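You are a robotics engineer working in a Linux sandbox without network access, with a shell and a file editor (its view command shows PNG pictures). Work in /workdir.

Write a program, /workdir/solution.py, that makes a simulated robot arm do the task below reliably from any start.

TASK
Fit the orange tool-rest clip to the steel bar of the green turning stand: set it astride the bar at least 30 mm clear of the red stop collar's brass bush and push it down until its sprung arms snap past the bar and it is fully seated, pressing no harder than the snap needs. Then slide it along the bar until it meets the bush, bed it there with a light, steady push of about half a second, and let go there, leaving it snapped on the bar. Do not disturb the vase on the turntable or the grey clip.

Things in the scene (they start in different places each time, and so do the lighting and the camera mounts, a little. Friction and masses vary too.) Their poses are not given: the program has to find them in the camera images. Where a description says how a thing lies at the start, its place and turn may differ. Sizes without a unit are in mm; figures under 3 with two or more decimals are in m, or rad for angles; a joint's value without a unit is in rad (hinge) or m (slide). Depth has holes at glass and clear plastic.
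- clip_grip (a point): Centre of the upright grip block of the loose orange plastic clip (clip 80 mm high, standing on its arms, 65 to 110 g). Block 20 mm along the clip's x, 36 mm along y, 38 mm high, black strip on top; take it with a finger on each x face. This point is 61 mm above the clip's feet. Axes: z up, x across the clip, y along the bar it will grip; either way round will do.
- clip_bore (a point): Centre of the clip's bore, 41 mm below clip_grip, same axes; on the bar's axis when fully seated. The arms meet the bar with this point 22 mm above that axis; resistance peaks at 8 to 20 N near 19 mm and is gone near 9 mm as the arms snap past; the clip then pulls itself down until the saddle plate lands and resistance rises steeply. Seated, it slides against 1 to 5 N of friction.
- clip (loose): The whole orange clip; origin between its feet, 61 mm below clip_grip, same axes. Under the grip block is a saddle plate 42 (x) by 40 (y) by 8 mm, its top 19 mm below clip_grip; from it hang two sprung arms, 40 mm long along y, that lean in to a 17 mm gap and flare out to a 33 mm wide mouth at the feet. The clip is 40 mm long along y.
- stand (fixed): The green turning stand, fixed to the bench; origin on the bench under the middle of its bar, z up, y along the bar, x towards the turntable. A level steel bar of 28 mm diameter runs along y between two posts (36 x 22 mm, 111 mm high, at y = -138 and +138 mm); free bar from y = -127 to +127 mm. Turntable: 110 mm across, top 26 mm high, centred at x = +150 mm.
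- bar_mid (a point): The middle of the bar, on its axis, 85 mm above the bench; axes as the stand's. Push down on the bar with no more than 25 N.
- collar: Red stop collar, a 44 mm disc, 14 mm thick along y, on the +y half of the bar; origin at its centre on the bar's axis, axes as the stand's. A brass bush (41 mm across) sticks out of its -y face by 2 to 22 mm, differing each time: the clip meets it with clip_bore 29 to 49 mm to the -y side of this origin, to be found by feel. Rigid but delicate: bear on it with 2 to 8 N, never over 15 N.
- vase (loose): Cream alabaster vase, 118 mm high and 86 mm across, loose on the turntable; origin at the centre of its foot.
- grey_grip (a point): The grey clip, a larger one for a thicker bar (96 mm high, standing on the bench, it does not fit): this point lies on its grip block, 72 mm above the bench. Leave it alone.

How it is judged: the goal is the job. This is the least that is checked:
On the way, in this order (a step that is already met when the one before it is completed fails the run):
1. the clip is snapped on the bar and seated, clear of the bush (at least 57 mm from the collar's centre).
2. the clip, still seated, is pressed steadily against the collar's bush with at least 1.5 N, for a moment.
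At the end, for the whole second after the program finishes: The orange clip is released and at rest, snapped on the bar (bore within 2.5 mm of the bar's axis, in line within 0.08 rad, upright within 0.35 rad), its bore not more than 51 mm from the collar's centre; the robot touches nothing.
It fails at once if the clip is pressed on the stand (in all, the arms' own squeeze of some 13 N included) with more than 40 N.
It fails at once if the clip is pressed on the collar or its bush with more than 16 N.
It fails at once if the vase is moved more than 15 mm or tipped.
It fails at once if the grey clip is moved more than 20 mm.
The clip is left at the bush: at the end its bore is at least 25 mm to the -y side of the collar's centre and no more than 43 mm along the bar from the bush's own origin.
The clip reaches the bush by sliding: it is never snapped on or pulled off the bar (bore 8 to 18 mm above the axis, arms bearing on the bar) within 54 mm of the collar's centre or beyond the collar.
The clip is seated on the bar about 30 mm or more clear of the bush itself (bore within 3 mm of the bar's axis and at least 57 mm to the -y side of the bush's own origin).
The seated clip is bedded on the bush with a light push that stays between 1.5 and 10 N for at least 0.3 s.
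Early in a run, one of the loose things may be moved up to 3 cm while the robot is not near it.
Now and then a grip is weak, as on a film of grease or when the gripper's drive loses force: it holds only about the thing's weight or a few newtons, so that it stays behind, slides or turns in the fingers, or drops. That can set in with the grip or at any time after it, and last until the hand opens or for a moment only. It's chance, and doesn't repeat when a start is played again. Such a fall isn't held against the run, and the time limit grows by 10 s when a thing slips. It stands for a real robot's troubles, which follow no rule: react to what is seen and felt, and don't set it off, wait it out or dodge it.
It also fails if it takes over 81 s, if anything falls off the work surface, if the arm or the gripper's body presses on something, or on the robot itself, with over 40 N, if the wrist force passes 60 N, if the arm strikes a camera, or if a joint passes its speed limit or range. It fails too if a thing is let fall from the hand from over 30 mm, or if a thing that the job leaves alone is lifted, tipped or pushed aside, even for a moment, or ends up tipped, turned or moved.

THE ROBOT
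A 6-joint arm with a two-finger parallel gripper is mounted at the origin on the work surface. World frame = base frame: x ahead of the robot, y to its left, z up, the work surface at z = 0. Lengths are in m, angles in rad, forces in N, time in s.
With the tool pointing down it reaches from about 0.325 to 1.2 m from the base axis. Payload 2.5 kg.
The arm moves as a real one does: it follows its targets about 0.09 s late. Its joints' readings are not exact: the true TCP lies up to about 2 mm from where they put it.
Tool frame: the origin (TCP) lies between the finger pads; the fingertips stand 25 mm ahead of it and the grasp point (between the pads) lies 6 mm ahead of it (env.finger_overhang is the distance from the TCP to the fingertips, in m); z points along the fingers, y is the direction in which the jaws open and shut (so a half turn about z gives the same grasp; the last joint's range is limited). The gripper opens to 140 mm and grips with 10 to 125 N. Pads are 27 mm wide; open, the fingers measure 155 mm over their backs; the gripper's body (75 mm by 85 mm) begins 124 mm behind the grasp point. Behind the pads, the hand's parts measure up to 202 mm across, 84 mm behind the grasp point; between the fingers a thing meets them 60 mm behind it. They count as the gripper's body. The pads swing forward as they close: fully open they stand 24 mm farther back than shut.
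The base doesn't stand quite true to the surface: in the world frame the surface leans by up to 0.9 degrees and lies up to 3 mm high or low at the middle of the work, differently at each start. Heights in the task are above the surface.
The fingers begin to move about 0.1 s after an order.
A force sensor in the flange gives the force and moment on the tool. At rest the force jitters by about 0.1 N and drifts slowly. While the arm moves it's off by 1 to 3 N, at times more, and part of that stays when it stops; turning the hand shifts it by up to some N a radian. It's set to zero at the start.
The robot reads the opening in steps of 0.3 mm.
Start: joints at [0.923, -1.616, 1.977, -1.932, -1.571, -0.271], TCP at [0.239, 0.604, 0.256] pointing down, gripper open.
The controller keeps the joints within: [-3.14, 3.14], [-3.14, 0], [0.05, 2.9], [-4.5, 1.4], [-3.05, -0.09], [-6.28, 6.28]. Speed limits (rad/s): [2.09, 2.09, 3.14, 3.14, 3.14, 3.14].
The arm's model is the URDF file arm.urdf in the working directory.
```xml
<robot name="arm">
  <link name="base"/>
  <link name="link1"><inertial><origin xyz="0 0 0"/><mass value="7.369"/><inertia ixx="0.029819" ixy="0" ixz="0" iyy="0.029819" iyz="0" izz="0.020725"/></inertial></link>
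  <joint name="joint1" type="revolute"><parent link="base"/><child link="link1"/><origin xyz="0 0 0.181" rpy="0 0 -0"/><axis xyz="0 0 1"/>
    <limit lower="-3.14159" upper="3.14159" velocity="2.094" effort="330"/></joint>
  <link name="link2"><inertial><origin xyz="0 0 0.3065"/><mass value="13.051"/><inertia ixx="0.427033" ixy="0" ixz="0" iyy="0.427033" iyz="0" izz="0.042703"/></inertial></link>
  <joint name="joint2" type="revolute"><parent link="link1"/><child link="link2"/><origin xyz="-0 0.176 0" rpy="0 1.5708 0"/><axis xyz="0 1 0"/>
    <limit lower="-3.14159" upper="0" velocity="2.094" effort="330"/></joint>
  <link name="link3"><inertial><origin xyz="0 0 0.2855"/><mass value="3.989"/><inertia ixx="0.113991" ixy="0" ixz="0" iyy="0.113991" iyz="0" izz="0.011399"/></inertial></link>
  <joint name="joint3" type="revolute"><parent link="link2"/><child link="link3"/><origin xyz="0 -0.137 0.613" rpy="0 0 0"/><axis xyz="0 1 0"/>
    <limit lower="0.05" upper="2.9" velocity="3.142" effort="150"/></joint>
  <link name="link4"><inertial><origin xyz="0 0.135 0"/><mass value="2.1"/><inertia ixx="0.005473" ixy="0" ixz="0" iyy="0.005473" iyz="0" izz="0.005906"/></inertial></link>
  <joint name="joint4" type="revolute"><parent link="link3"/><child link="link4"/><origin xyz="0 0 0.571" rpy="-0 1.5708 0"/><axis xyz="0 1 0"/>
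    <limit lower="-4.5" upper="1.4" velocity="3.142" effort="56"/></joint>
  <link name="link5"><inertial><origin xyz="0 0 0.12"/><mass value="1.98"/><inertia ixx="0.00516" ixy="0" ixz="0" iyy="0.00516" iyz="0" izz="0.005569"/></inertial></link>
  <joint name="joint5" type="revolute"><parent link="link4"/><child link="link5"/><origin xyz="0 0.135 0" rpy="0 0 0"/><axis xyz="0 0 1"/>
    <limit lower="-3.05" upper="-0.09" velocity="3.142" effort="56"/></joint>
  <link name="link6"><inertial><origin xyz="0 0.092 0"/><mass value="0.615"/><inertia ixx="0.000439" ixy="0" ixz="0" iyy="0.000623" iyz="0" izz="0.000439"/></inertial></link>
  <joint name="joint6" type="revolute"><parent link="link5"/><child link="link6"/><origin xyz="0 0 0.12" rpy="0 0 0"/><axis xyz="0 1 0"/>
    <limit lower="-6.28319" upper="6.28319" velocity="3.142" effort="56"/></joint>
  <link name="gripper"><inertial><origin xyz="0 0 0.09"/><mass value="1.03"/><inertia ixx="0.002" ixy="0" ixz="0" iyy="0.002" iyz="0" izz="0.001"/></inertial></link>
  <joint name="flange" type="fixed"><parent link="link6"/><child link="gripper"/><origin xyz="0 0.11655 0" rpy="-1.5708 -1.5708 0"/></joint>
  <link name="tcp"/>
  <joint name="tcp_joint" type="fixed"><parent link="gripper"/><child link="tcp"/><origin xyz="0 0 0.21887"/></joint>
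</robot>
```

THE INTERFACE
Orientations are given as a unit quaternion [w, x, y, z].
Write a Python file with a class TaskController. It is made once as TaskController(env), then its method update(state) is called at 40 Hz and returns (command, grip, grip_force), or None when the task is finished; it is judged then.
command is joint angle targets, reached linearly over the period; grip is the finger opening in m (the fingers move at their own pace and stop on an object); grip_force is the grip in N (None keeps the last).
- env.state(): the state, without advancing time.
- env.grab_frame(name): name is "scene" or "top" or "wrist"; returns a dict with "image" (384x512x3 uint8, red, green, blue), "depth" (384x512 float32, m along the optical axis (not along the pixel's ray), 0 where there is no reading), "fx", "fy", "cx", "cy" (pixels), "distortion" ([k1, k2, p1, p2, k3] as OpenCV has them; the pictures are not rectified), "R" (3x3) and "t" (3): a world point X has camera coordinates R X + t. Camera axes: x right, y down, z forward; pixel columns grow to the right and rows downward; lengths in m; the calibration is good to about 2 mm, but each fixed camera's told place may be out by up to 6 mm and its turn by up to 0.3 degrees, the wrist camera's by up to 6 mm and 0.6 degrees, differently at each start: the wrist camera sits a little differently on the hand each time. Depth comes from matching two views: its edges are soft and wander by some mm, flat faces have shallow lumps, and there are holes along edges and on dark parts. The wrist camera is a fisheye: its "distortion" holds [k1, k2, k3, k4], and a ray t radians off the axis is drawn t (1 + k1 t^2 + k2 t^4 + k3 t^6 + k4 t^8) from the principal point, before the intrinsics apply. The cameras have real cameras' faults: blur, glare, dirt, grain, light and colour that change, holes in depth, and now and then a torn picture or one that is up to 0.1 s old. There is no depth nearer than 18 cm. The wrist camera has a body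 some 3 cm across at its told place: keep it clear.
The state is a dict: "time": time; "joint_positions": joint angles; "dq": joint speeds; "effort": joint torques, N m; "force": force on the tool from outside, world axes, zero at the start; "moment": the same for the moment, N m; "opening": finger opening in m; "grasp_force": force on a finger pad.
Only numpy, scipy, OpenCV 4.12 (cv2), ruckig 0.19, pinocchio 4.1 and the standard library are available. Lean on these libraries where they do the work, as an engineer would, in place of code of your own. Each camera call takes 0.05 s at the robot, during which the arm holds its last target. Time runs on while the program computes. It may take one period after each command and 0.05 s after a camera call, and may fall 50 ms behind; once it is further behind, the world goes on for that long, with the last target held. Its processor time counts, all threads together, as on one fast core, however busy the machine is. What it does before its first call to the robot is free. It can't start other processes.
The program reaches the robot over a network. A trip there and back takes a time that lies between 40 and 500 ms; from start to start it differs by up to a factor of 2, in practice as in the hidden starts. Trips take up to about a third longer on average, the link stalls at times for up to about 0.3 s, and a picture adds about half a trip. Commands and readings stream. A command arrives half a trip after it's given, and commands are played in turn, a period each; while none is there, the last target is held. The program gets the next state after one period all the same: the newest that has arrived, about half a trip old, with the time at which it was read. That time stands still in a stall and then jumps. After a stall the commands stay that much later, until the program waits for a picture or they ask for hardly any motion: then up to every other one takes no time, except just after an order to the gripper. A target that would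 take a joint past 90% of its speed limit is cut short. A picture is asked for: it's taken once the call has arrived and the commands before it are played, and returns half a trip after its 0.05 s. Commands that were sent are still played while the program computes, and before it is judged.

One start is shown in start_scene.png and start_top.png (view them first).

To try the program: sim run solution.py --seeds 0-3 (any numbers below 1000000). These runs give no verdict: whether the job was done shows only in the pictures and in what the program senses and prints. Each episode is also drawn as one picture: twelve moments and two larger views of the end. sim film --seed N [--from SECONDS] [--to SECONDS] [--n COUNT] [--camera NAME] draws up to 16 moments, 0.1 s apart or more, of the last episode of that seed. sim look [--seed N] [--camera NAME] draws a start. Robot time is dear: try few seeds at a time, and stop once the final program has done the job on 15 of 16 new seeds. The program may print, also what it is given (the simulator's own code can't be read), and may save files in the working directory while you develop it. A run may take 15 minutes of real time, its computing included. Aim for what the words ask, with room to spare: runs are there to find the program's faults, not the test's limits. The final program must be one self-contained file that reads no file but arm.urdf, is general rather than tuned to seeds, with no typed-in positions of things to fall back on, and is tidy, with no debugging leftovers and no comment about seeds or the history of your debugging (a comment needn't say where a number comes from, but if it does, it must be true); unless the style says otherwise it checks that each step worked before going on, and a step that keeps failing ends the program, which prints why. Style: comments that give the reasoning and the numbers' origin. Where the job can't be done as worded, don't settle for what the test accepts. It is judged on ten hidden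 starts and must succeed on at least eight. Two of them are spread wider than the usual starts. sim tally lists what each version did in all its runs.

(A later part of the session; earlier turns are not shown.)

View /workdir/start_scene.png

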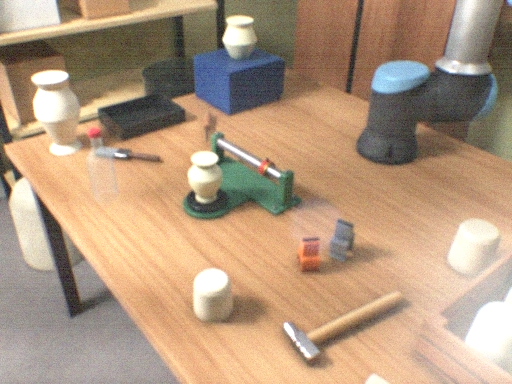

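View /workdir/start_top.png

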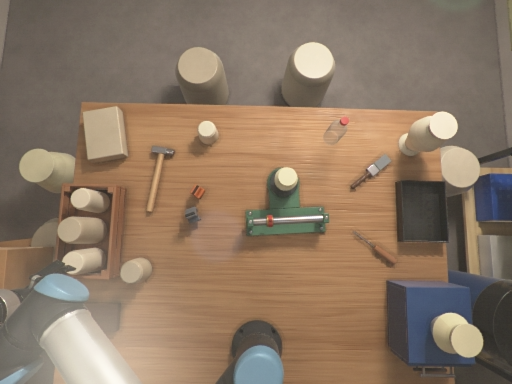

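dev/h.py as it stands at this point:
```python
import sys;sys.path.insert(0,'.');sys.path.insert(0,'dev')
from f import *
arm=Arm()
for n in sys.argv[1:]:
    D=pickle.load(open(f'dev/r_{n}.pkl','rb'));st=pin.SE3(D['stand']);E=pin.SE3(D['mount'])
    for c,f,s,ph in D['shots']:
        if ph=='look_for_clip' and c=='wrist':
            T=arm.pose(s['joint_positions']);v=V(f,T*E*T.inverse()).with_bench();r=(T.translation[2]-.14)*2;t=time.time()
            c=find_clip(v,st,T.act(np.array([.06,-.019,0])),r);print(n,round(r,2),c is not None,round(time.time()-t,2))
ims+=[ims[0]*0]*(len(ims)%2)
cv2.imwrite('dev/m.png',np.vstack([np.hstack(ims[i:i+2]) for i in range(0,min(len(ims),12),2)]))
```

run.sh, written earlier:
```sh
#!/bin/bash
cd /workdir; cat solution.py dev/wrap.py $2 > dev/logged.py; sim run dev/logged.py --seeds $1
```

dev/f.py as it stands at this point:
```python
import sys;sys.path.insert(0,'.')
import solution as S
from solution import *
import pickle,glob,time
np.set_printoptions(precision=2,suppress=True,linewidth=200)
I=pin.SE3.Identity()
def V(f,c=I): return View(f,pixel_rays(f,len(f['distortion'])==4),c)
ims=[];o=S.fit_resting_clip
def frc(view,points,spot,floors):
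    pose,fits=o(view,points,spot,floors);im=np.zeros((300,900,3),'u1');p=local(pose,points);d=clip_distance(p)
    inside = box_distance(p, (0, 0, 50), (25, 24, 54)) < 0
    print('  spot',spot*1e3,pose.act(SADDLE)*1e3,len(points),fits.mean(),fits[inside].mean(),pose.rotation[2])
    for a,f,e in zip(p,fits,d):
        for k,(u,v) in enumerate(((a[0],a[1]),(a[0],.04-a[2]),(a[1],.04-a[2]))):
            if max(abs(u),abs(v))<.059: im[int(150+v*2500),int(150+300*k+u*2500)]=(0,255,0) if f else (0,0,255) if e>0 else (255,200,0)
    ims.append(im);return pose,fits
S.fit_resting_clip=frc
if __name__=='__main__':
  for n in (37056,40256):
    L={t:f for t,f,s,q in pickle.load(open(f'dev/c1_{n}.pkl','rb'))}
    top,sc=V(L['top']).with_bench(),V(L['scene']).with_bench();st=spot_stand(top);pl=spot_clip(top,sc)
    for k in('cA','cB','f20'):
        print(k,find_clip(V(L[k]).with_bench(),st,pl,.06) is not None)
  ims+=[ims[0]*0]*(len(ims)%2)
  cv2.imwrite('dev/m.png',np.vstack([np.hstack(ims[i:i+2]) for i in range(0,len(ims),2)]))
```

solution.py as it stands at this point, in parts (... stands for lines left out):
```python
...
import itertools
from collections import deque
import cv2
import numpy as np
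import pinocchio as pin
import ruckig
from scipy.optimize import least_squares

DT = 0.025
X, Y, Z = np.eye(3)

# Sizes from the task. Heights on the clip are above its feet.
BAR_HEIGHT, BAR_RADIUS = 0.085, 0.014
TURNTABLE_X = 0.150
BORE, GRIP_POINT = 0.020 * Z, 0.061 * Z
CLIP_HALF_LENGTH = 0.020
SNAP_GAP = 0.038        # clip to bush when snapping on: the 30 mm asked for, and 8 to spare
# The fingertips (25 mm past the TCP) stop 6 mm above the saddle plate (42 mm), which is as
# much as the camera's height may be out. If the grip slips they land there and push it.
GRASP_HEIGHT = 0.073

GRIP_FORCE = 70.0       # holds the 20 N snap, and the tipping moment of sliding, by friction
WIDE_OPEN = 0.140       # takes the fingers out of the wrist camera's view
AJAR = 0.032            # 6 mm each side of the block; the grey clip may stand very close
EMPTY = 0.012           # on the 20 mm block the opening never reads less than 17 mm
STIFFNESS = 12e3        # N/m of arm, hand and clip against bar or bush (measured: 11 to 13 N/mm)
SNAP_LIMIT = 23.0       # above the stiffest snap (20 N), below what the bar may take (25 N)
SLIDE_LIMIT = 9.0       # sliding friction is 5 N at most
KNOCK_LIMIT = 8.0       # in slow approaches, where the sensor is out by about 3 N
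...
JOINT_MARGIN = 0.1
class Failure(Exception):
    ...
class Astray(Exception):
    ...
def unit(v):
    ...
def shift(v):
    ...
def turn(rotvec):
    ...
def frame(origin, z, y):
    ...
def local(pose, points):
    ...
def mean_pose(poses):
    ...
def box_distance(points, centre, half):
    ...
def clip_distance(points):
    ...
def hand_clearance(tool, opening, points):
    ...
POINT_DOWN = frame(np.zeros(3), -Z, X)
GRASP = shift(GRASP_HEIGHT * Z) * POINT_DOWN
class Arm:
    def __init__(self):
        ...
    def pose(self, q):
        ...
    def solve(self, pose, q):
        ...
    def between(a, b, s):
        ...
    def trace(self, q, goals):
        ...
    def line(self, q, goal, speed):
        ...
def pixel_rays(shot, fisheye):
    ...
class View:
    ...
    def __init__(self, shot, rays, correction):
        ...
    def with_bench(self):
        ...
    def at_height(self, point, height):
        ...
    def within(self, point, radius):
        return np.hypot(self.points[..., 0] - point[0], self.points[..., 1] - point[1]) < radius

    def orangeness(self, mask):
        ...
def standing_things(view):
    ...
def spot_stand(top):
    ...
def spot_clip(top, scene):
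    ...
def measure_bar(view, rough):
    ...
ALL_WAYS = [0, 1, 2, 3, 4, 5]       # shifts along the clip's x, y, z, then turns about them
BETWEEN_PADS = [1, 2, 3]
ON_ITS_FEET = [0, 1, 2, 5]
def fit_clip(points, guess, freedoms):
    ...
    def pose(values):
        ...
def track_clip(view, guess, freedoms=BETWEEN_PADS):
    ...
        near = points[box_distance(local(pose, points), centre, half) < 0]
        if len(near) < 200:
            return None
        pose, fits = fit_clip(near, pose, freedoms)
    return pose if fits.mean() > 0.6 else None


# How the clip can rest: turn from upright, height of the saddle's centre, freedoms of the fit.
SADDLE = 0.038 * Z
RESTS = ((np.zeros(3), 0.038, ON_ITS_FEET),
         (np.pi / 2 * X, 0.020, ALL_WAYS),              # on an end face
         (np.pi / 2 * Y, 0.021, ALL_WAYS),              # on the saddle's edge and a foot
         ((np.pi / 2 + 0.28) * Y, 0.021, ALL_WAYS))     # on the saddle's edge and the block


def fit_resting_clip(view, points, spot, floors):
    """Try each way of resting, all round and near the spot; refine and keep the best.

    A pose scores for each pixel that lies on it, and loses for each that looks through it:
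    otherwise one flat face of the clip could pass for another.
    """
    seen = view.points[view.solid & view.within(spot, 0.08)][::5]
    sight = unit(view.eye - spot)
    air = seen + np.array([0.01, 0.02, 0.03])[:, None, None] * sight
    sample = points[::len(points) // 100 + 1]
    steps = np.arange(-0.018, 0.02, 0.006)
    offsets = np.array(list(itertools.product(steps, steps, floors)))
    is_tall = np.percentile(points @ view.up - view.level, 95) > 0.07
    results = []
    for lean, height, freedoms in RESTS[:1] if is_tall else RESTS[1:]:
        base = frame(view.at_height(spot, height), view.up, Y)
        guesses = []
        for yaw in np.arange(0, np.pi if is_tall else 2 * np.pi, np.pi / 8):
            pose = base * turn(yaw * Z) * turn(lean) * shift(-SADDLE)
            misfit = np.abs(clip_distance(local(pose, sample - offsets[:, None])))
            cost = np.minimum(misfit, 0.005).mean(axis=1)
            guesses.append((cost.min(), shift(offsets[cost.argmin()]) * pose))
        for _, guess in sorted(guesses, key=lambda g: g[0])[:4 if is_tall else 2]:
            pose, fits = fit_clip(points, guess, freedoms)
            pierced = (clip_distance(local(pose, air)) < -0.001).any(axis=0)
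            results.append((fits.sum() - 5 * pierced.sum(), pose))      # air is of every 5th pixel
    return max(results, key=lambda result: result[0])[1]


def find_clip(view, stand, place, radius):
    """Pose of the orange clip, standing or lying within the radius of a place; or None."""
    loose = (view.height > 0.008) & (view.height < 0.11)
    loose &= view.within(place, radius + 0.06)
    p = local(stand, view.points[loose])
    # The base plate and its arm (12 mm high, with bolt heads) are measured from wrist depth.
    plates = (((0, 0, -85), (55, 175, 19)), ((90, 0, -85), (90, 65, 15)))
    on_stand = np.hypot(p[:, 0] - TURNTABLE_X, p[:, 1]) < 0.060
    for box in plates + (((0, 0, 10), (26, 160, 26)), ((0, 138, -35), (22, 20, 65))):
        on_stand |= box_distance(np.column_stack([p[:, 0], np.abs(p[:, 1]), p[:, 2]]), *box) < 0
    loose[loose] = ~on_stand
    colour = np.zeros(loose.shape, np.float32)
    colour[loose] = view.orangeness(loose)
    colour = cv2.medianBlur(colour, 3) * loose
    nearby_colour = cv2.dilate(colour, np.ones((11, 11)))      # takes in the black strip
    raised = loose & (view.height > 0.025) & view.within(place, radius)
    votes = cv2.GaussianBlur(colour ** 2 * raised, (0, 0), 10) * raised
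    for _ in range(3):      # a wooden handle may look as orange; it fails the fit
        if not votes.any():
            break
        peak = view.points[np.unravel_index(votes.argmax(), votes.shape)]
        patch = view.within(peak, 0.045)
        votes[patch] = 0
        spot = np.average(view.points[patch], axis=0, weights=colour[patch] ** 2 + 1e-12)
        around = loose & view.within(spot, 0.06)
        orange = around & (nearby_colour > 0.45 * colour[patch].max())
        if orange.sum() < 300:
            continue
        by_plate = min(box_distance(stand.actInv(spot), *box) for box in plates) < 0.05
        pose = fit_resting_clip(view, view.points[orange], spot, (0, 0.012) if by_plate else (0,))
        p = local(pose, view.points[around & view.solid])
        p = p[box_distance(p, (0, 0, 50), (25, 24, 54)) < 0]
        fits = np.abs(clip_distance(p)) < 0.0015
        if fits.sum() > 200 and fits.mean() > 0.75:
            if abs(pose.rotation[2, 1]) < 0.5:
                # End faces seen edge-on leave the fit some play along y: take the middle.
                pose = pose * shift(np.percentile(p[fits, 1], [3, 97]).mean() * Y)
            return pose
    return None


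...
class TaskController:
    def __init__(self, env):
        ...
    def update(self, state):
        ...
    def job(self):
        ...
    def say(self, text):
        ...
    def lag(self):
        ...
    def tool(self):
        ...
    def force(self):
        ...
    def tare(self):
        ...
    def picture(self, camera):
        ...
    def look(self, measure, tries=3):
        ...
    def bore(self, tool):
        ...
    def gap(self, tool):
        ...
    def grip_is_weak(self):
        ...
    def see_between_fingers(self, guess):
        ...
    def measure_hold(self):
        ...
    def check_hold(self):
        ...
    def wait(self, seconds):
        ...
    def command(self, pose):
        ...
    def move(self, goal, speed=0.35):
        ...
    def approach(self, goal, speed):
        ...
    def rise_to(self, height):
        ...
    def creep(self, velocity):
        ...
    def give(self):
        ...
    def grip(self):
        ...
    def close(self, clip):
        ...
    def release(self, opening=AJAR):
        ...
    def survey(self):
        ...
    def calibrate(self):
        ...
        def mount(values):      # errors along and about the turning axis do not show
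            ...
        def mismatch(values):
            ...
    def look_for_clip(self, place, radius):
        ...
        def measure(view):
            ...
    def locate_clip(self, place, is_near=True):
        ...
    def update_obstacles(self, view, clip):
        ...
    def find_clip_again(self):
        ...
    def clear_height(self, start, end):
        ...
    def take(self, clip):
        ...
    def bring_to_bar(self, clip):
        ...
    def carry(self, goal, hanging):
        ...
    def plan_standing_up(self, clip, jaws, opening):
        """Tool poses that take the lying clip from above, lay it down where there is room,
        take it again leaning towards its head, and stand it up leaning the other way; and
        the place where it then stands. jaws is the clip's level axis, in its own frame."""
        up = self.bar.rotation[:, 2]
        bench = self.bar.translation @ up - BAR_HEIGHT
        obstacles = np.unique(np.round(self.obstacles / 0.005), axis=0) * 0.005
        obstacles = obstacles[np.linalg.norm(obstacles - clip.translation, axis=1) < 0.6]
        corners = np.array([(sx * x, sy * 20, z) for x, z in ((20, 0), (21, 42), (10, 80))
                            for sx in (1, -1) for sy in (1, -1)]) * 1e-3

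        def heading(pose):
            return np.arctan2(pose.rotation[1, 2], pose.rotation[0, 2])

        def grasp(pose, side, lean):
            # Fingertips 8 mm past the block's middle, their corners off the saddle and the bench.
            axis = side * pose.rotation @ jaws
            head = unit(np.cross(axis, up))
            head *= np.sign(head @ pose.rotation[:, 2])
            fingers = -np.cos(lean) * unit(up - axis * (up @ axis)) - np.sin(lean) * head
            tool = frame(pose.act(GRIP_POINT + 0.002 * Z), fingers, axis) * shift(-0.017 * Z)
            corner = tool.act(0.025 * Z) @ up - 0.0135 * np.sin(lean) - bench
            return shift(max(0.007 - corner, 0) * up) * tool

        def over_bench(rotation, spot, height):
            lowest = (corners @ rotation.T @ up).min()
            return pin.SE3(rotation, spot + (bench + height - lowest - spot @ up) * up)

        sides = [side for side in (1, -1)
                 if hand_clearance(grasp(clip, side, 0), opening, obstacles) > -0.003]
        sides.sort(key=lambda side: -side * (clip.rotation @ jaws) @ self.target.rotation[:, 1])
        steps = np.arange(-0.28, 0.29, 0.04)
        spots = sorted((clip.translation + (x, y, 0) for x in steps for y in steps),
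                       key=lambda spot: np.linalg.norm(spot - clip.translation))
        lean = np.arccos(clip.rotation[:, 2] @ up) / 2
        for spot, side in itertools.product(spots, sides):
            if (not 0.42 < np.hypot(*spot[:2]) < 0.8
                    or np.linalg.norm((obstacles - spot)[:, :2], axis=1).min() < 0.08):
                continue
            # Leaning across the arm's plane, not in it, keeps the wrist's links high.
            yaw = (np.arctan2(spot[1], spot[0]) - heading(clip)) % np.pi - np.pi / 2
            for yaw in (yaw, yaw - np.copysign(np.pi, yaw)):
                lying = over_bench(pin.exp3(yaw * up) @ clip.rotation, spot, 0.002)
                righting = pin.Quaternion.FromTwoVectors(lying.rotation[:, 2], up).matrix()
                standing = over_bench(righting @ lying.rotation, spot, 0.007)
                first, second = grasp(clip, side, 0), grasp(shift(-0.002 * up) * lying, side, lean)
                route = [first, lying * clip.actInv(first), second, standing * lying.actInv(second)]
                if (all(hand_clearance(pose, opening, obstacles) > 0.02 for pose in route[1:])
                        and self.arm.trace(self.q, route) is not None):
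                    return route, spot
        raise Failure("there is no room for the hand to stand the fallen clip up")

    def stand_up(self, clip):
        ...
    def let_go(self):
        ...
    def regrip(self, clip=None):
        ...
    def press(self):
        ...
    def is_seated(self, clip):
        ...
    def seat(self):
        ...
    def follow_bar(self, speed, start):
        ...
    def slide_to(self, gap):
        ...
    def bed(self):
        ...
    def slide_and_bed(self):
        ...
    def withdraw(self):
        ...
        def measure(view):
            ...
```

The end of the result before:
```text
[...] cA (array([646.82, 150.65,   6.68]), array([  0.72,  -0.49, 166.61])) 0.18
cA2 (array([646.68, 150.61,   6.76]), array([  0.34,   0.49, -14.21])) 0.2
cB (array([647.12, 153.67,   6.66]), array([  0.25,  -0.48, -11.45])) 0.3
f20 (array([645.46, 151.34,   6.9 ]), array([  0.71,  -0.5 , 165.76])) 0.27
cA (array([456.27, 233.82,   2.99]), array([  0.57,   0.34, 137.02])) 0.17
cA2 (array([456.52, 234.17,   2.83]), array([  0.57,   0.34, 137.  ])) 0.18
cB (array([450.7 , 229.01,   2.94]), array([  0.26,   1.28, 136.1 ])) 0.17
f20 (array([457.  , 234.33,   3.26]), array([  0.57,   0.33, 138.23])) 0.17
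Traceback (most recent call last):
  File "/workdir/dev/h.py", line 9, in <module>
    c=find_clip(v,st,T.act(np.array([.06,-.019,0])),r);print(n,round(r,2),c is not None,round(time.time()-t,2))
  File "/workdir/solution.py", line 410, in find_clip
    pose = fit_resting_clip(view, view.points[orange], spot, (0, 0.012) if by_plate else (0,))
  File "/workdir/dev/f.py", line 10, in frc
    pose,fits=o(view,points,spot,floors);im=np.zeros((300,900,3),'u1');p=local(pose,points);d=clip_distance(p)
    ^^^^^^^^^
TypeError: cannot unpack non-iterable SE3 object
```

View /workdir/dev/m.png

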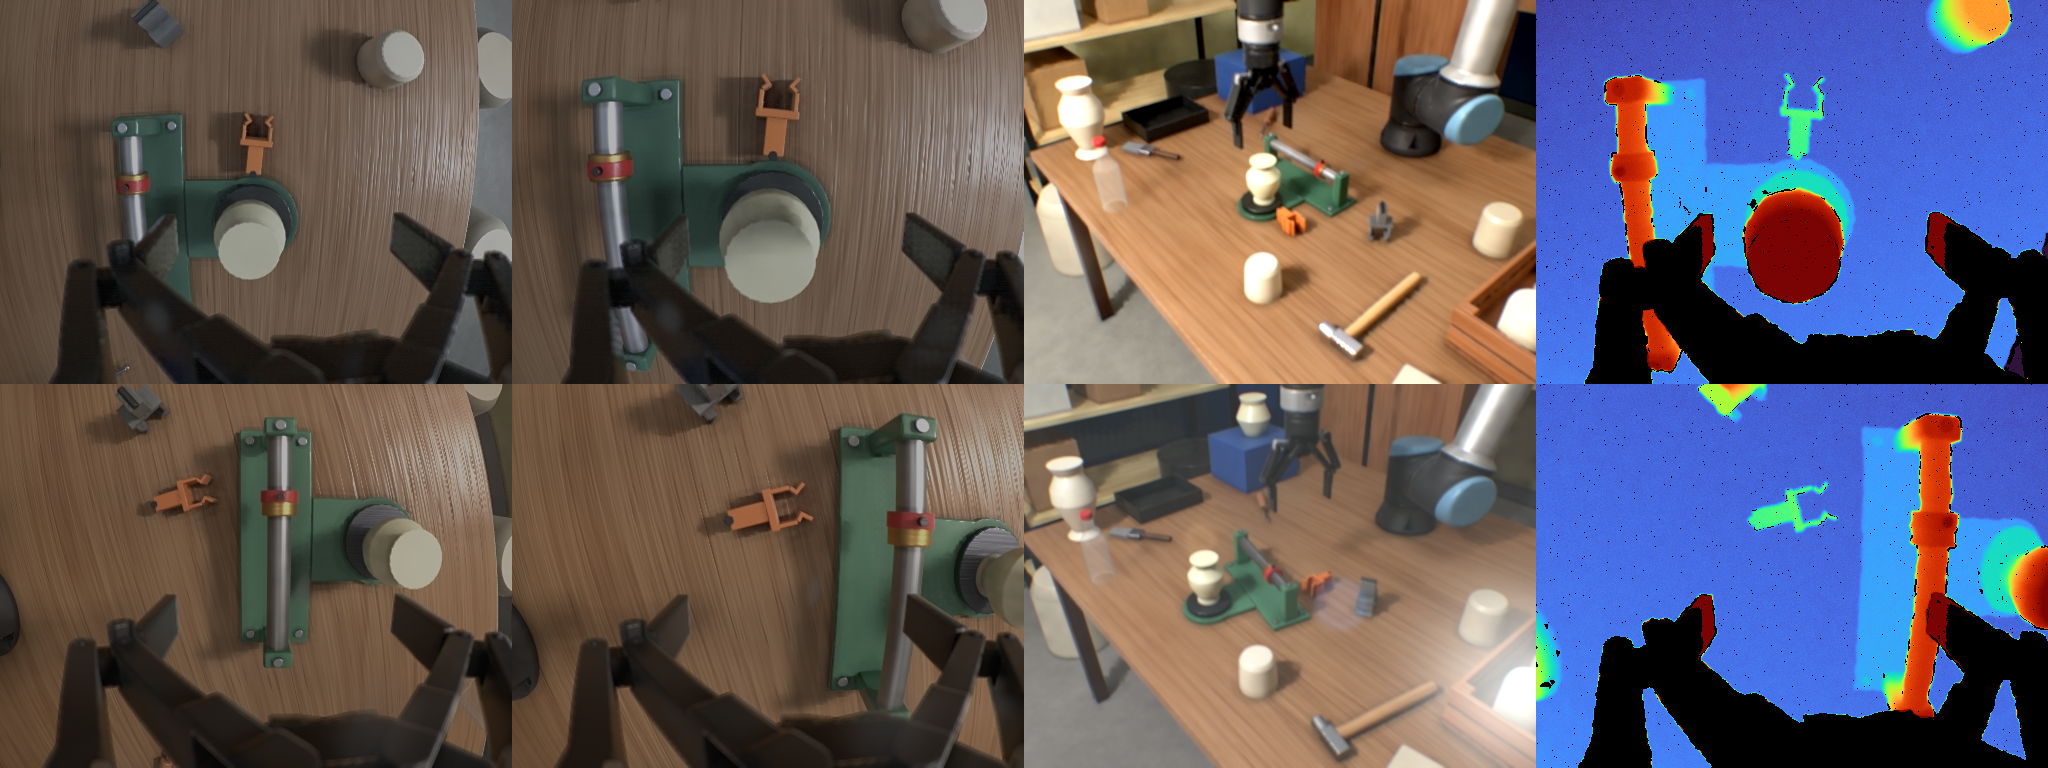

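```bash
cd /workdir; sed -i 's/pose,fits=o(view,points,spot,floors);/pose=o(view,points,spot,floors);fits=abs(clip_distance(local(pose,points)))<.0015;/; s/return pose,fits/return pose/' dev/f.py; python3 dev/h.py 21320 59616 37056 46768 19720 47280 89280 31665 40256
```

```text
  spot [649.7  167.32  57.75] [650.49 165.03  42.37] 1968 0.8185975609756098 0.841692789968652 [-0.01  0.01  1.  ]
21320 0.06 True 0.23
  spot [577.41  69.92  38.02] [578.17  78.42  25.09] 1087 0.7525298988040479 0.7525298988040479 [ 0.02  1.   -0.04]
  spot [579.63  84.06  36.99] [578.17  78.44  25.1 ] 1066 0.7682926829268293 0.7682926829268293 [ 0.02  1.   -0.04]
21320 0.28 True 1.43
  spot [577.05  68.62  38.77] [578.38  78.26  24.71] 1717 0.8584740827023879 0.8584740827023879 [-0.03  1.   -0.04]
  spot [578.56  82.76  38.13] [578.38  78.26  24.71] 1717 0.8584740827023879 0.8584740827023879 [-0.03  1.   -0.04]
21320 0.06 True 1.34
  spot [541.17 198.3   59.87] [542.2  194.41  41.64] 1898 0.8140147523709168 0.8333333333333334 [-0.    0.02  1.  ]
59616 0.06 True 0.18
  spot [464.    79.41  36.93] [468.53  79.78  25.38] 1177 0.7952421410365336 0.797274275979557 [ 0.02  1.   -0.04]
59616 0.28 True 0.51
  spot [459.38  78.59  39.46] [468.06  78.74  25.49] 1768 0.8540723981900452 0.8540723981900452 [-0.03  1.   -0.03]
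59616 0.06 True 0.66
  spot [476.02 201.68  46.82] [476.08 201.03  32.13] 1840 0.7793478260869565 0.8006700167504187 [-0.01 -0.    1.  ]
37056 0.06 True 0.2
  spot [636.53 152.23  59.12] [646.97 151.11  44.59] 1115 0.8466367713004485 0.8605287146763901 [-0.    0.01  1.  ]
46768 0.06 True 0.2
  spot [527.41 313.88  54.45] [525.03 311.56  39.78] 2260 0.6946902654867256 0.8364411294619073 [-0.01 -0.01  1.  ]
19720 0.06 True 0.24
  spot [654.41 127.11  53.2 ] [657.45 125.    35.74] 1877 0.7890250399573788 0.8070844686648502 [-0.    0.01  1.  ]
47280 0.06 True 0.22
  spot [655.08 122.92  50.47] [656.15 123.53  36.07] 1068 0.7106741573033708 0.7146892655367232 [-0.    0.01  1.  ]
47280 0.28 True 0.18
  spot [654.49 124.42  51.61] [656.2  124.07  35.6 ] 1836 0.7810457516339869 0.7887788778877888 [-0.    0.01  1.  ]
47280 0.06 True 0.17
  spot [451.2  233.23  57.91] [454.35 232.19  40.79] 1916 0.8152400835073069 0.8321790090570058 [0.   0.01 1.  ]
89280 0.06 True 0.17
  spot [569.1  260.07  52.61] [569.68 256.83  38.21] 1928 0.8220954356846473 0.8404029692470838 [0.01 0.   1.  ]
31665 0.06 True 0.26
  spot [491.27 109.43  55.92] [491.9  107.37  40.  ] 1925 0.8348051948051948 0.8457894736842105 [-0.01  0.01  1.  ]
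40256 0.06 True 0.18
```

```bash
cd /workdir; python3 - <<'E'
s=open('solution.py').read()
def rep(a,b):
    global s
    assert s.count(a)==1,a
    s=s.replace(a,b)
rep("np.percentile(points @ view.up - view.level, 95) > 0.07","np.percentile(view.height[view.within(spot, 0.025)], 90) > 0.07")
rep("0.45 * colour[patch].max()","0.45 * np.percentile(colour[patch & loose], 90)")
open('solution.py','w').write(s)
E
mkdir -p dev/t; sed 's/^        if fits.sum() > 200 and/        print("   acc",fits.sum(),fits.mean())\n&/' solution.py > dev/t/solution.py; python3 - <<'E' | grep -v spot
import sys;sys.path.insert(0,'dev/t');import solution
sys.argv='x 21320 59616 37056 46768 19720 47280 89280'.split();exec(open('dev/h.py').read())
E
sed -n '/^def find_clip(/,/^# ----/p' solution.py
```

```text
   acc 1143 0.9580888516345348
21320 0.06 True 0.2
   acc 447 0.5812743823146944
   acc 446 0.8153564899451554
21320 0.28 True 1.81
   acc 878 0.5853333333333334
   acc 878 0.8099630996309963
21320 0.06 True 1.35
   acc 1025 0.9633458646616542
59616 0.06 True 0.2
   acc 469 0.8832391713747646
59616 0.28 True 0.51
   acc 912 0.9402061855670103
59616 0.06 True 0.6
   acc 702 0.6290322580645161
37056 0.06 False 0.82
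   acc 1167 0.958128078817734
46768 0.06 True 0.27
   acc 1085 0.9627329192546584
19720 0.06 True 0.27
   acc 1008 0.9527410207939508
47280 0.06 True 0.18
   acc 331 0.6353166986564299
   acc 382 0.35634328358208955
   acc 394 0.36515291936978683
47280 0.28 False 1.11
   acc 602 0.5332152347209921
47280 0.06 False 0.61
   acc 907 0.7745516652433817
89280 0.06 True 0.66
def find_clip(view, stand, place, radius):
    """Pose of the orange clip, standing or lying within the radius of a place; or None."""
    loose = (view.height > 0.008) & (view.height < 0.11)
    loose &= view.within(place, radius + 0.06)
    p = local(stand, view.points[loose])
    # The base plate and its arm (12 mm high, with bolt heads) are measured from wrist depth.
    plates = (((0, 0, -85), (55, 175, 19)), ((90, 0, -85), (90, 65, 15)))
    on_stand = np.hypot(p[:, 0] - TURNTABLE_X, p[:, 1]) < 0.060
    for box in plates + (((0, 0, 10), (26, 160, 26)), ((0, 138, -35), (22, 20, 65))):
        on_stand |= box_distance(np.column_stack([p[:, 0], np.abs(p[:, 1]), p[:, 2]]), *box) < 0
    loose[loose] = ~on_stand
    colour = np.zeros(loose.shape, np.float32)
    colour[loose] = view.orangeness(loose)
    colour = cv2.medianBlur(colour, 3) * loose
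    nearby_colour = cv2.dilate(colour, np.ones((11, 11)))      # takes in the black strip
    raised = loose & (view.height > 0.025) & view.within(place, radius)
    votes = cv2.GaussianBlur(colour ** 2 * raised, (0, 0), 10) * raised
    for _ in range(3):      # a wooden handle may look as orange; it fails the fit
        if not votes.any():
            break
        peak = view.points[np.unravel_index(votes.argmax(), votes.shape)]
        patch = view.within(peak, 0.045)
        votes[patch] = 0
        spot = np.average(view.points[patch], axis=0, weights=colour[patch] ** 2 + 1e-12)
        around = loose & view.within(spot, 0.06)
        orange = around & (nearby_colour > 0.45 * np.percentile(colour[patch & loose], 90))
        if orange.sum() < 300:
            continue
        by_plate = min(box_distance(stand.actInv(spot), *box) for box in plates) < 0.05
        pose = fit_resting_clip(view, view.points[orange], spot, (0, 0.012) if by_plate else (0,))
        p = local(pose, view.points[around & view.solid])
        p = p[box_distance(p, (0, 0, 50), (25, 24, 54)) < 0]
        fits = np.abs(clip_distance(p)) < 0.0015
        if fits.sum() > 200 and fits.mean() > 0.75:
            if abs(pose.rotation[2, 1]) < 0.5:
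                # End faces seen edge-on leave the fit some play along y: take the middle.
                pose = pose * shift(np.percentile(p[fits, 1], [3, 97]).mean() * Y)
            return pose
    return None


# ---------------------------------------------------------------- the job
```

```bash
cd /workdir; python3 dev/h.py 37056 47280 89280
```

View /workdir/dev/m.png

```text
  spot [476.02 201.68  46.82] [473.05 213.65  67.9 ] 1840 0.5402173913043479 0.6239799121155053 [-0.29  0.01  0.96]
37056 0.06 False 0.93
  spot [654.41 127.11  53.2 ] [657.45 125.    35.74] 1877 0.7890250399573788 0.8070844686648502 [-0.    0.01  1.  ]
47280 0.06 True 0.21
  spot [655.08 122.92  50.47] [653.28 134.49  72.63] 1068 0.5121722846441947 0.6125419932810751 [-0.25  0.04  0.97]
  spot [749.39 221.62  41.65] [755.55 223.4   33.85] 1819 0.2880703683342496 0.49063670411985016 [-0.01 -0.    1.  ]
  spot [763.92 208.18  40.91] [756.15 222.93  34.09] 1889 0.27368978295394386 0.48182665424044735 [-0.01 -0.    1.  ]
47280 0.28 False 1.39
  spot [654.49 124.42  51.61] [653.48 127.61  47.51] 1836 0.4526143790849673 0.46764209341586943 [-0.    0.32 -0.95]
47280 0.06 False 0.71
  spot [451.2  233.23  57.91] [454.53 232.79  56.74] 1916 0.6153444676409185 0.6590273896031302 [ 0.48 -0.01 -0.88]
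89280 0.06 True 0.68
```

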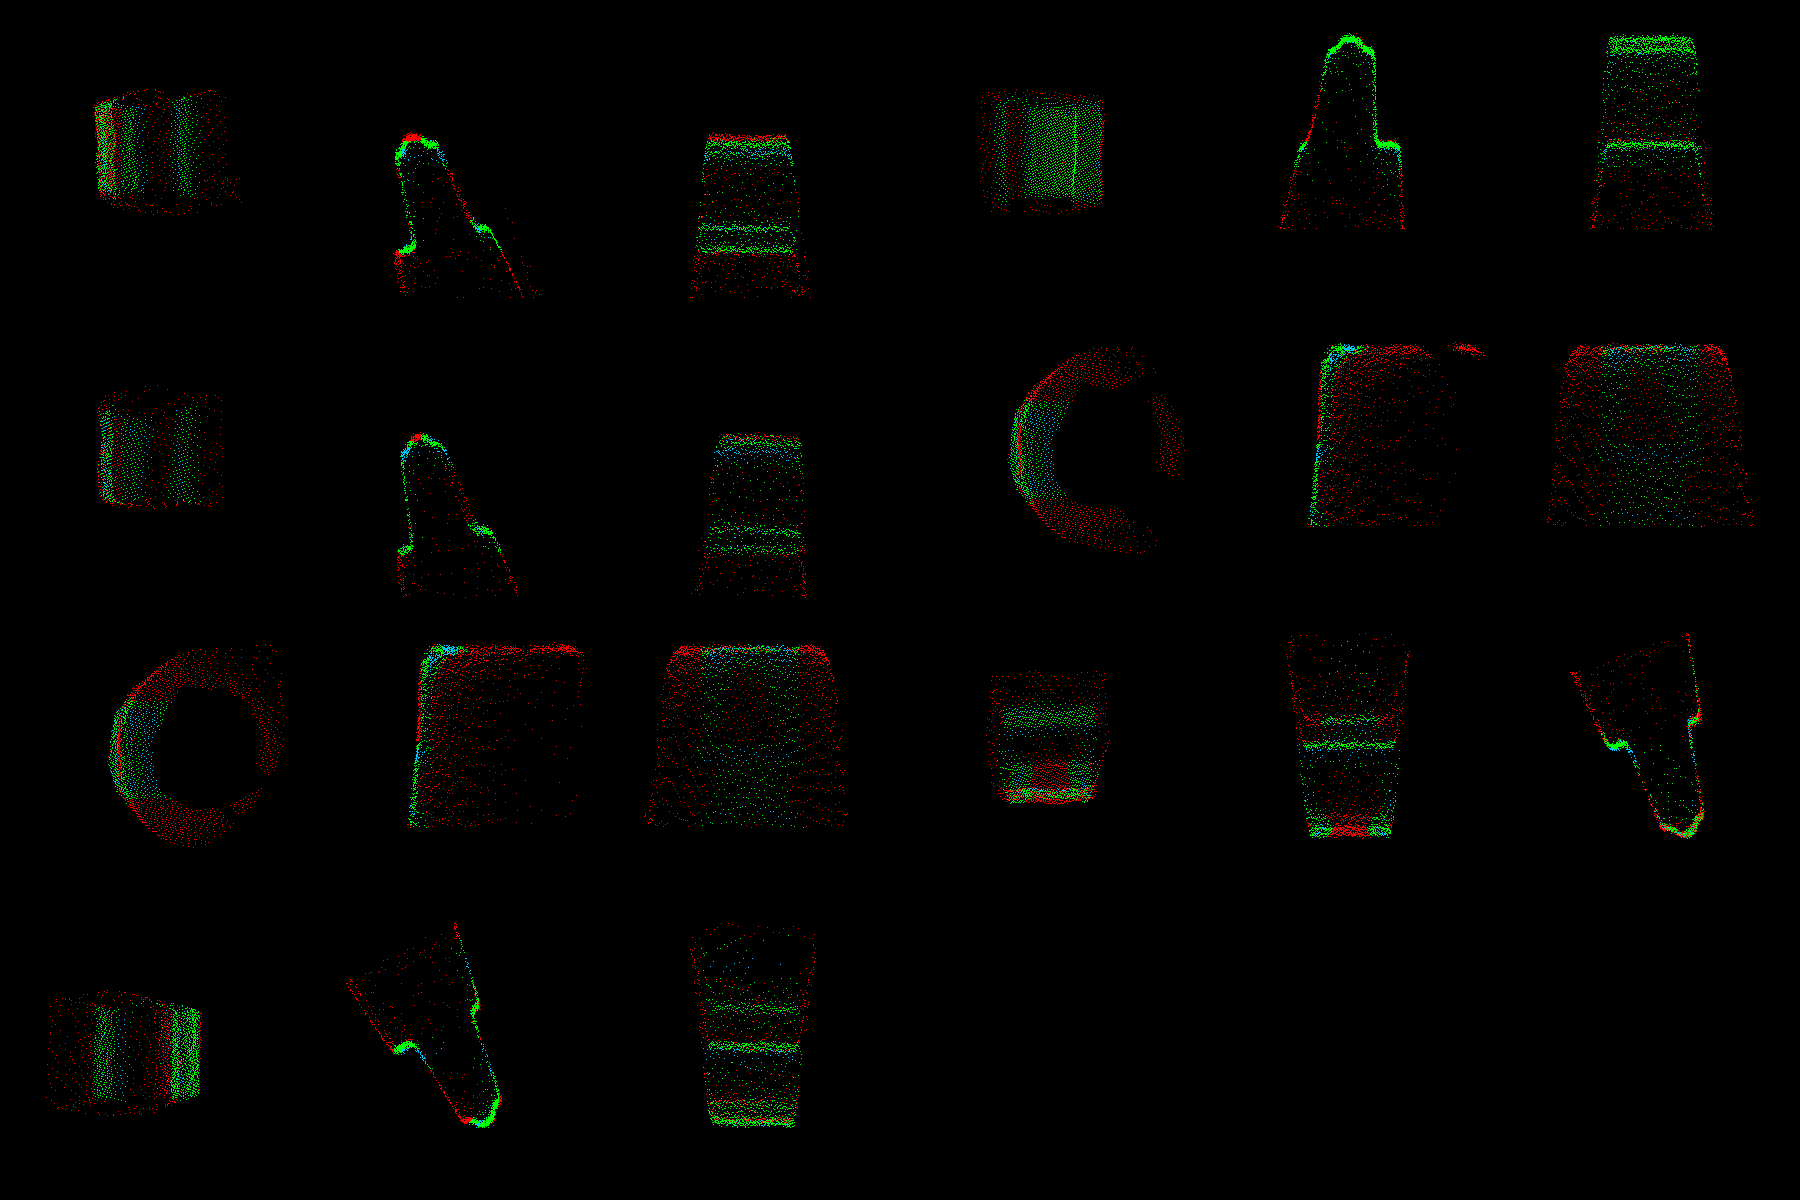

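```bash
cd /workdir; python3 - <<'E'
s=open('solution.py').read()
def rep(a,b):
    global s
    assert s.count(a)==1,a
    s=s.replace(a,b)
rep('''        return np.hypot(self.points[..., 0] - point[0], self.points[..., 1] - point[1]) < radius
''','''        distance = np.hypot(self.points[..., 0] - point[0], self.points[..., 1] - point[1])
        return self.valid & (distance < radius)
''')
rep("np.percentile(view.height[view.within(spot, 0.025)], 90) > 0.07","np.sum(view.height[view.within(spot, 0.025)] > 0.07) > 100")
rep("(0, 0, 50), (25, 24, 54)","(0, 0, 43), (25, 24, 47)")
rep('''        if fits.sum() > 200 and fits.mean() > 0.75:
''','''        lowest = (CORNERS @ pose.rotation.T + pose.translation) @ view.up - view.level
        rests = -0.006 < lowest.min() < (0.018 if by_plate else 0.006)
        if rests and fits.sum() > 200 and fits.mean() > 0.75:
''')
rep('''        corners = np.array([(sx * x, sy * 20, z) for x, z in ((20, 0), (21, 42), (10, 80))
                            for sx in (1, -1) for sy in (1, -1)]) * 1e-3
''','')
rep("(corners @ rotation.T","(CORNERS @ rotation.T")
rep('''# How the clip can rest: turn from upright, height of the saddle's centre, freedoms of the fit.
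SADDLE = 0.038 * Z
''','''# How the clip can rest: turn from upright, height of the saddle's centre, freedoms of the fit.
''')
rep('''BORE, GRIP_POINT = 0.020 * Z, 0.061 * Z
''','''BORE, SADDLE, GRIP_POINT = 0.020 * Z, 0.038 * Z, 0.061 * Z
CORNERS = np.array([(sx * x, sy * 20, z) for x, z in ((20, 0), (21, 42), (10, 80))
                    for sx in (1, -1) for sy in (1, -1)]) * 1e-3    # of feet, saddle and block
''')
rep('''    on_stand = np.hypot(p[:, 0] - TURNTABLE_X, p[:, 1]) < 0.060
''','''    on_stand = np.hypot(p[:, 0] - TURNTABLE_X, p[:, 1]) < np.where(p[:, 2] < -0.07, 0.08, 0.06)
''')
open('solution.py','w').write(s)
E
sed 's/^        if rests and fits.sum/        print("   acc",rests,fits.sum(),fits.mean().round(2),pose.rotation[2],end=" ")\n&/' solution.py > dev/t/solution.py; python3 - <<'E' | sed 's/  spot.*//' | grep .
import sys,glob;sys.path.insert(0,'dev/t');import solution
sys.argv=['x']+[f[6:-4] for f in glob.glob('dev/r_*')];exec(open('dev/h.py').read())
E
dev/run.sh 20-21 dev/drop.py
```

```text
   acc True 1104 0.95 [-0.01 -0.01  1.  ] 21024 0.06 True 0.24
   acc True 1143 0.96 [-0.01  0.01  1.  ] 21320 0.06 True 0.19
   acc True 447 0.89 [ 0.02  1.   -0.05] 21320 0.28 True 0.54
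   acc True 875 0.93 [-0.03  1.   -0.04] 21320 0.06 True 0.71
   acc True 1045 0.96 [-0.01 -0.    1.  ] 37056 0.06 True 0.43
   acc True 1233 0.98 [-0.01  0.01  1.  ] 69664 0.06 True 0.21
   acc True 547 0.93 [-0.01  0.01  1.  ] 69664 0.28 True 0.19
   acc True 1180 0.96 [-0.01  0.01  1.  ] 69664 0.06 True 0.18
   acc True 1091 0.97 [-0.    0.01  1.  ] 7296 0.06 True 0.32
   acc True 1167 0.96 [ 0.   -0.01  1.  ] 46768 0.06 True 0.42
   acc True 1124 0.96 [0.   0.01 1.  ] 89280 0.06 True 0.38
   acc True 1171 0.94 [-0.01  0.    1.  ] 60188 0.06 True 0.19
   acc True 1008 0.95 [-0.    0.01  1.  ] 47280 0.06 True 0.21
   acc True 476 0.91 [-0.    0.01  1.  ] 47280 0.28 True 0.2
   acc True 1056 0.94 [-0.    0.01  1.  ] 47280 0.06 True 0.2
   acc True 1085 0.96 [0.01 0.01 1.  ] 19720 0.06 True 0.19
   acc True 1183 0.96 [ 0.01 -0.01  1.  ] 89096 0.06 True 0.16
   acc True 1183 0.96 [0.01 0.   1.  ] 6896 0.06 True 0.18
   acc True 1154 0.96 [0.01 0.   1.  ] 31665 0.06 True 0.29
   acc True 1152 0.97 [-0.01 -0.    1.  ] 68471 0.06 True 0.17
   acc True 1114 0.96 [-0.01  0.01  1.  ] 40256 0.06 True 0.28
   acc True 1025 0.96 [-0.    0.02  1.  ] 59616 0.06 True 0.22
   acc True 469 0.88 [ 0.02  1.   -0.04] 59616 0.28 True 0.6
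   acc True 912 0.94 [-0.03  1.   -0.03] 59616 0.06 True 0.73
seed 20: ran (72.03 s, 1.97 s of it while the program computed)
  peaks (forces smoothed over 0.04 s; joint_speed as a share of its limit): {'wrist_N': 11.87, 'joint_speed': 0.64}
  printed:
       [find 0.06 (array([230., 209., -47.]), array([-0.01,  0.  ,  1.  ])) ]
     12.8 s     [hold d=[-0.2  0.  -0.1] pitch=-0.004 bore=[229.4 142.3 -57.5]]
     14.2 s     [injected drop]
     14.7 s  the fingers have shut on nothing
       [find 0.28 (array([234., 243., -65.]), array([-0.07,  1.  , -0.06])) ]
       [find 0.06 (array([234., 244., -65.]), array([-0.03,  1.  , -0.04])) ]
     19.3 s  standing the fallen clip up
       [find 0.06 (array([213., 217., -47.]), array([ 0.01, -0.01,  1.  ])) ]
     41.8 s     [hold d=[0.1 0.  0. ] pitch=-0.009 bore=[212.8 151.  -57.6]]
     44.9 s     [hold d=[-0.1  0.   0. ] pitch=-0.001 bore=[  0.3 -58.6  66.7]]
     46.8 s     [hold d=[-0.  -0.  -0.2] pitch=0.005 bore=[ -0.1 -58.   26.1]]
     56.3 s  landing felt; greatest push until then 12.7 N
     56.8 s     [hold d=[ 0.  -0.   0.1] pitch=-0.002 bore=[  0.3 -58.   -0.8]]
     59.0 s     [hold d=[ 0.1 -0.  -0. ] pitch=0.006 bore=[  0.3 -40.9  -0.7]]
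     61.0 s     [hold d=[-0.2 -0.   0.1] pitch=-0.008 bore=[  0.3 -26.4  -0.8]]
     67.9 s  bedded with 3.5 N over 2.3 N of friction
     67.9 s     [gap -0.84 lag 0.275 F [-0.4 -5.8  1. ]]
     70.3 s  done: the clip is on the bar, at the bush
       [last seen bore [  1.  -18.7  -0.4] [ 0.018 -0.015 -0.015] ] dev/r_21320.pkl
seed 21: ran (74.38 s, 1.77 s of it while the program computed)
  peaks (forces smoothed over 0.04 s; joint_speed as a share of its limit): {'wrist_N': 49.49, 'joint_speed': 0.65}
  printed:
       [find 0.06 (array([-77., 186., -47.]), array([-0.  ,  0.02,  1.  ])) ]
     13.5 s     [hold d=[-0.1  0.   0.1] pitch=-0.006 bore=[-77.2 156.3 -57. ]]
     15.0 s     [injected drop]
     15.6 s  the fingers have shut on nothing
       [find 0.28 (array([-153.,   35.,  -64.]), array([-0.96, -0.01, -0.27])) ]
       [find 0.06 (array([-155.,   34.,  -63.]), array([-0.96, -0.02, -0.27])) ]
     20.3 s  standing the fallen clip up
       [find 0.06 (array([-119.,  -92.,  -47.]), array([-0.01,  0.01,  1.  ])) ]
     44.4 s     [hold d=[ 0.2 -0.  -0.1] pitch=-0.008 bore=[-118.5 -121.1  -57.8]]
     47.3 s     [hold d=[ 0.1 -0.  -0. ] pitch=-0.010 bore=[ -0.4 -58.3  55.8]]
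     49.1 s     [hold d=[-0.2  0.  -0. ] pitch=0.001 bore=[ -0.1 -58.2  25.9]]
     58.4 s  landing felt; greatest push until then 10.6 N
     58.9 s     [hold d=[-0.2 -0.   0.1] pitch=-0.005 bore=[ -0.2 -58.4  -0.3]]
     61.2 s     [hold d=[ 0.2  0.  -0. ] pitch=0.003 bore=[ -0.3 -41.2  -0.2]]
     63.4 s     [hold d=[-0.2  0.  -0.1] pitch=-0.005 bore=[ -0.4 -26.4  -0.1]]
     70.0 s  bedded with 3.4 N over 2.5 N of friction
     70.0 s     [gap -0.91 lag 0.275 F [ 0. -6.  1.]]
     72.6 s  done: the clip is on the bar, at the bush
       [last seen bore [ -1.4 -19.3  -0.1] [ 0.001  0.011 -0.017] ] dev/r_59616.pkl
seed 20 drawn, picture: /workdir/pics/film_28_20.png
seed 21 drawn, picture: /workdir/pics/film_28_21.png
2 run
```

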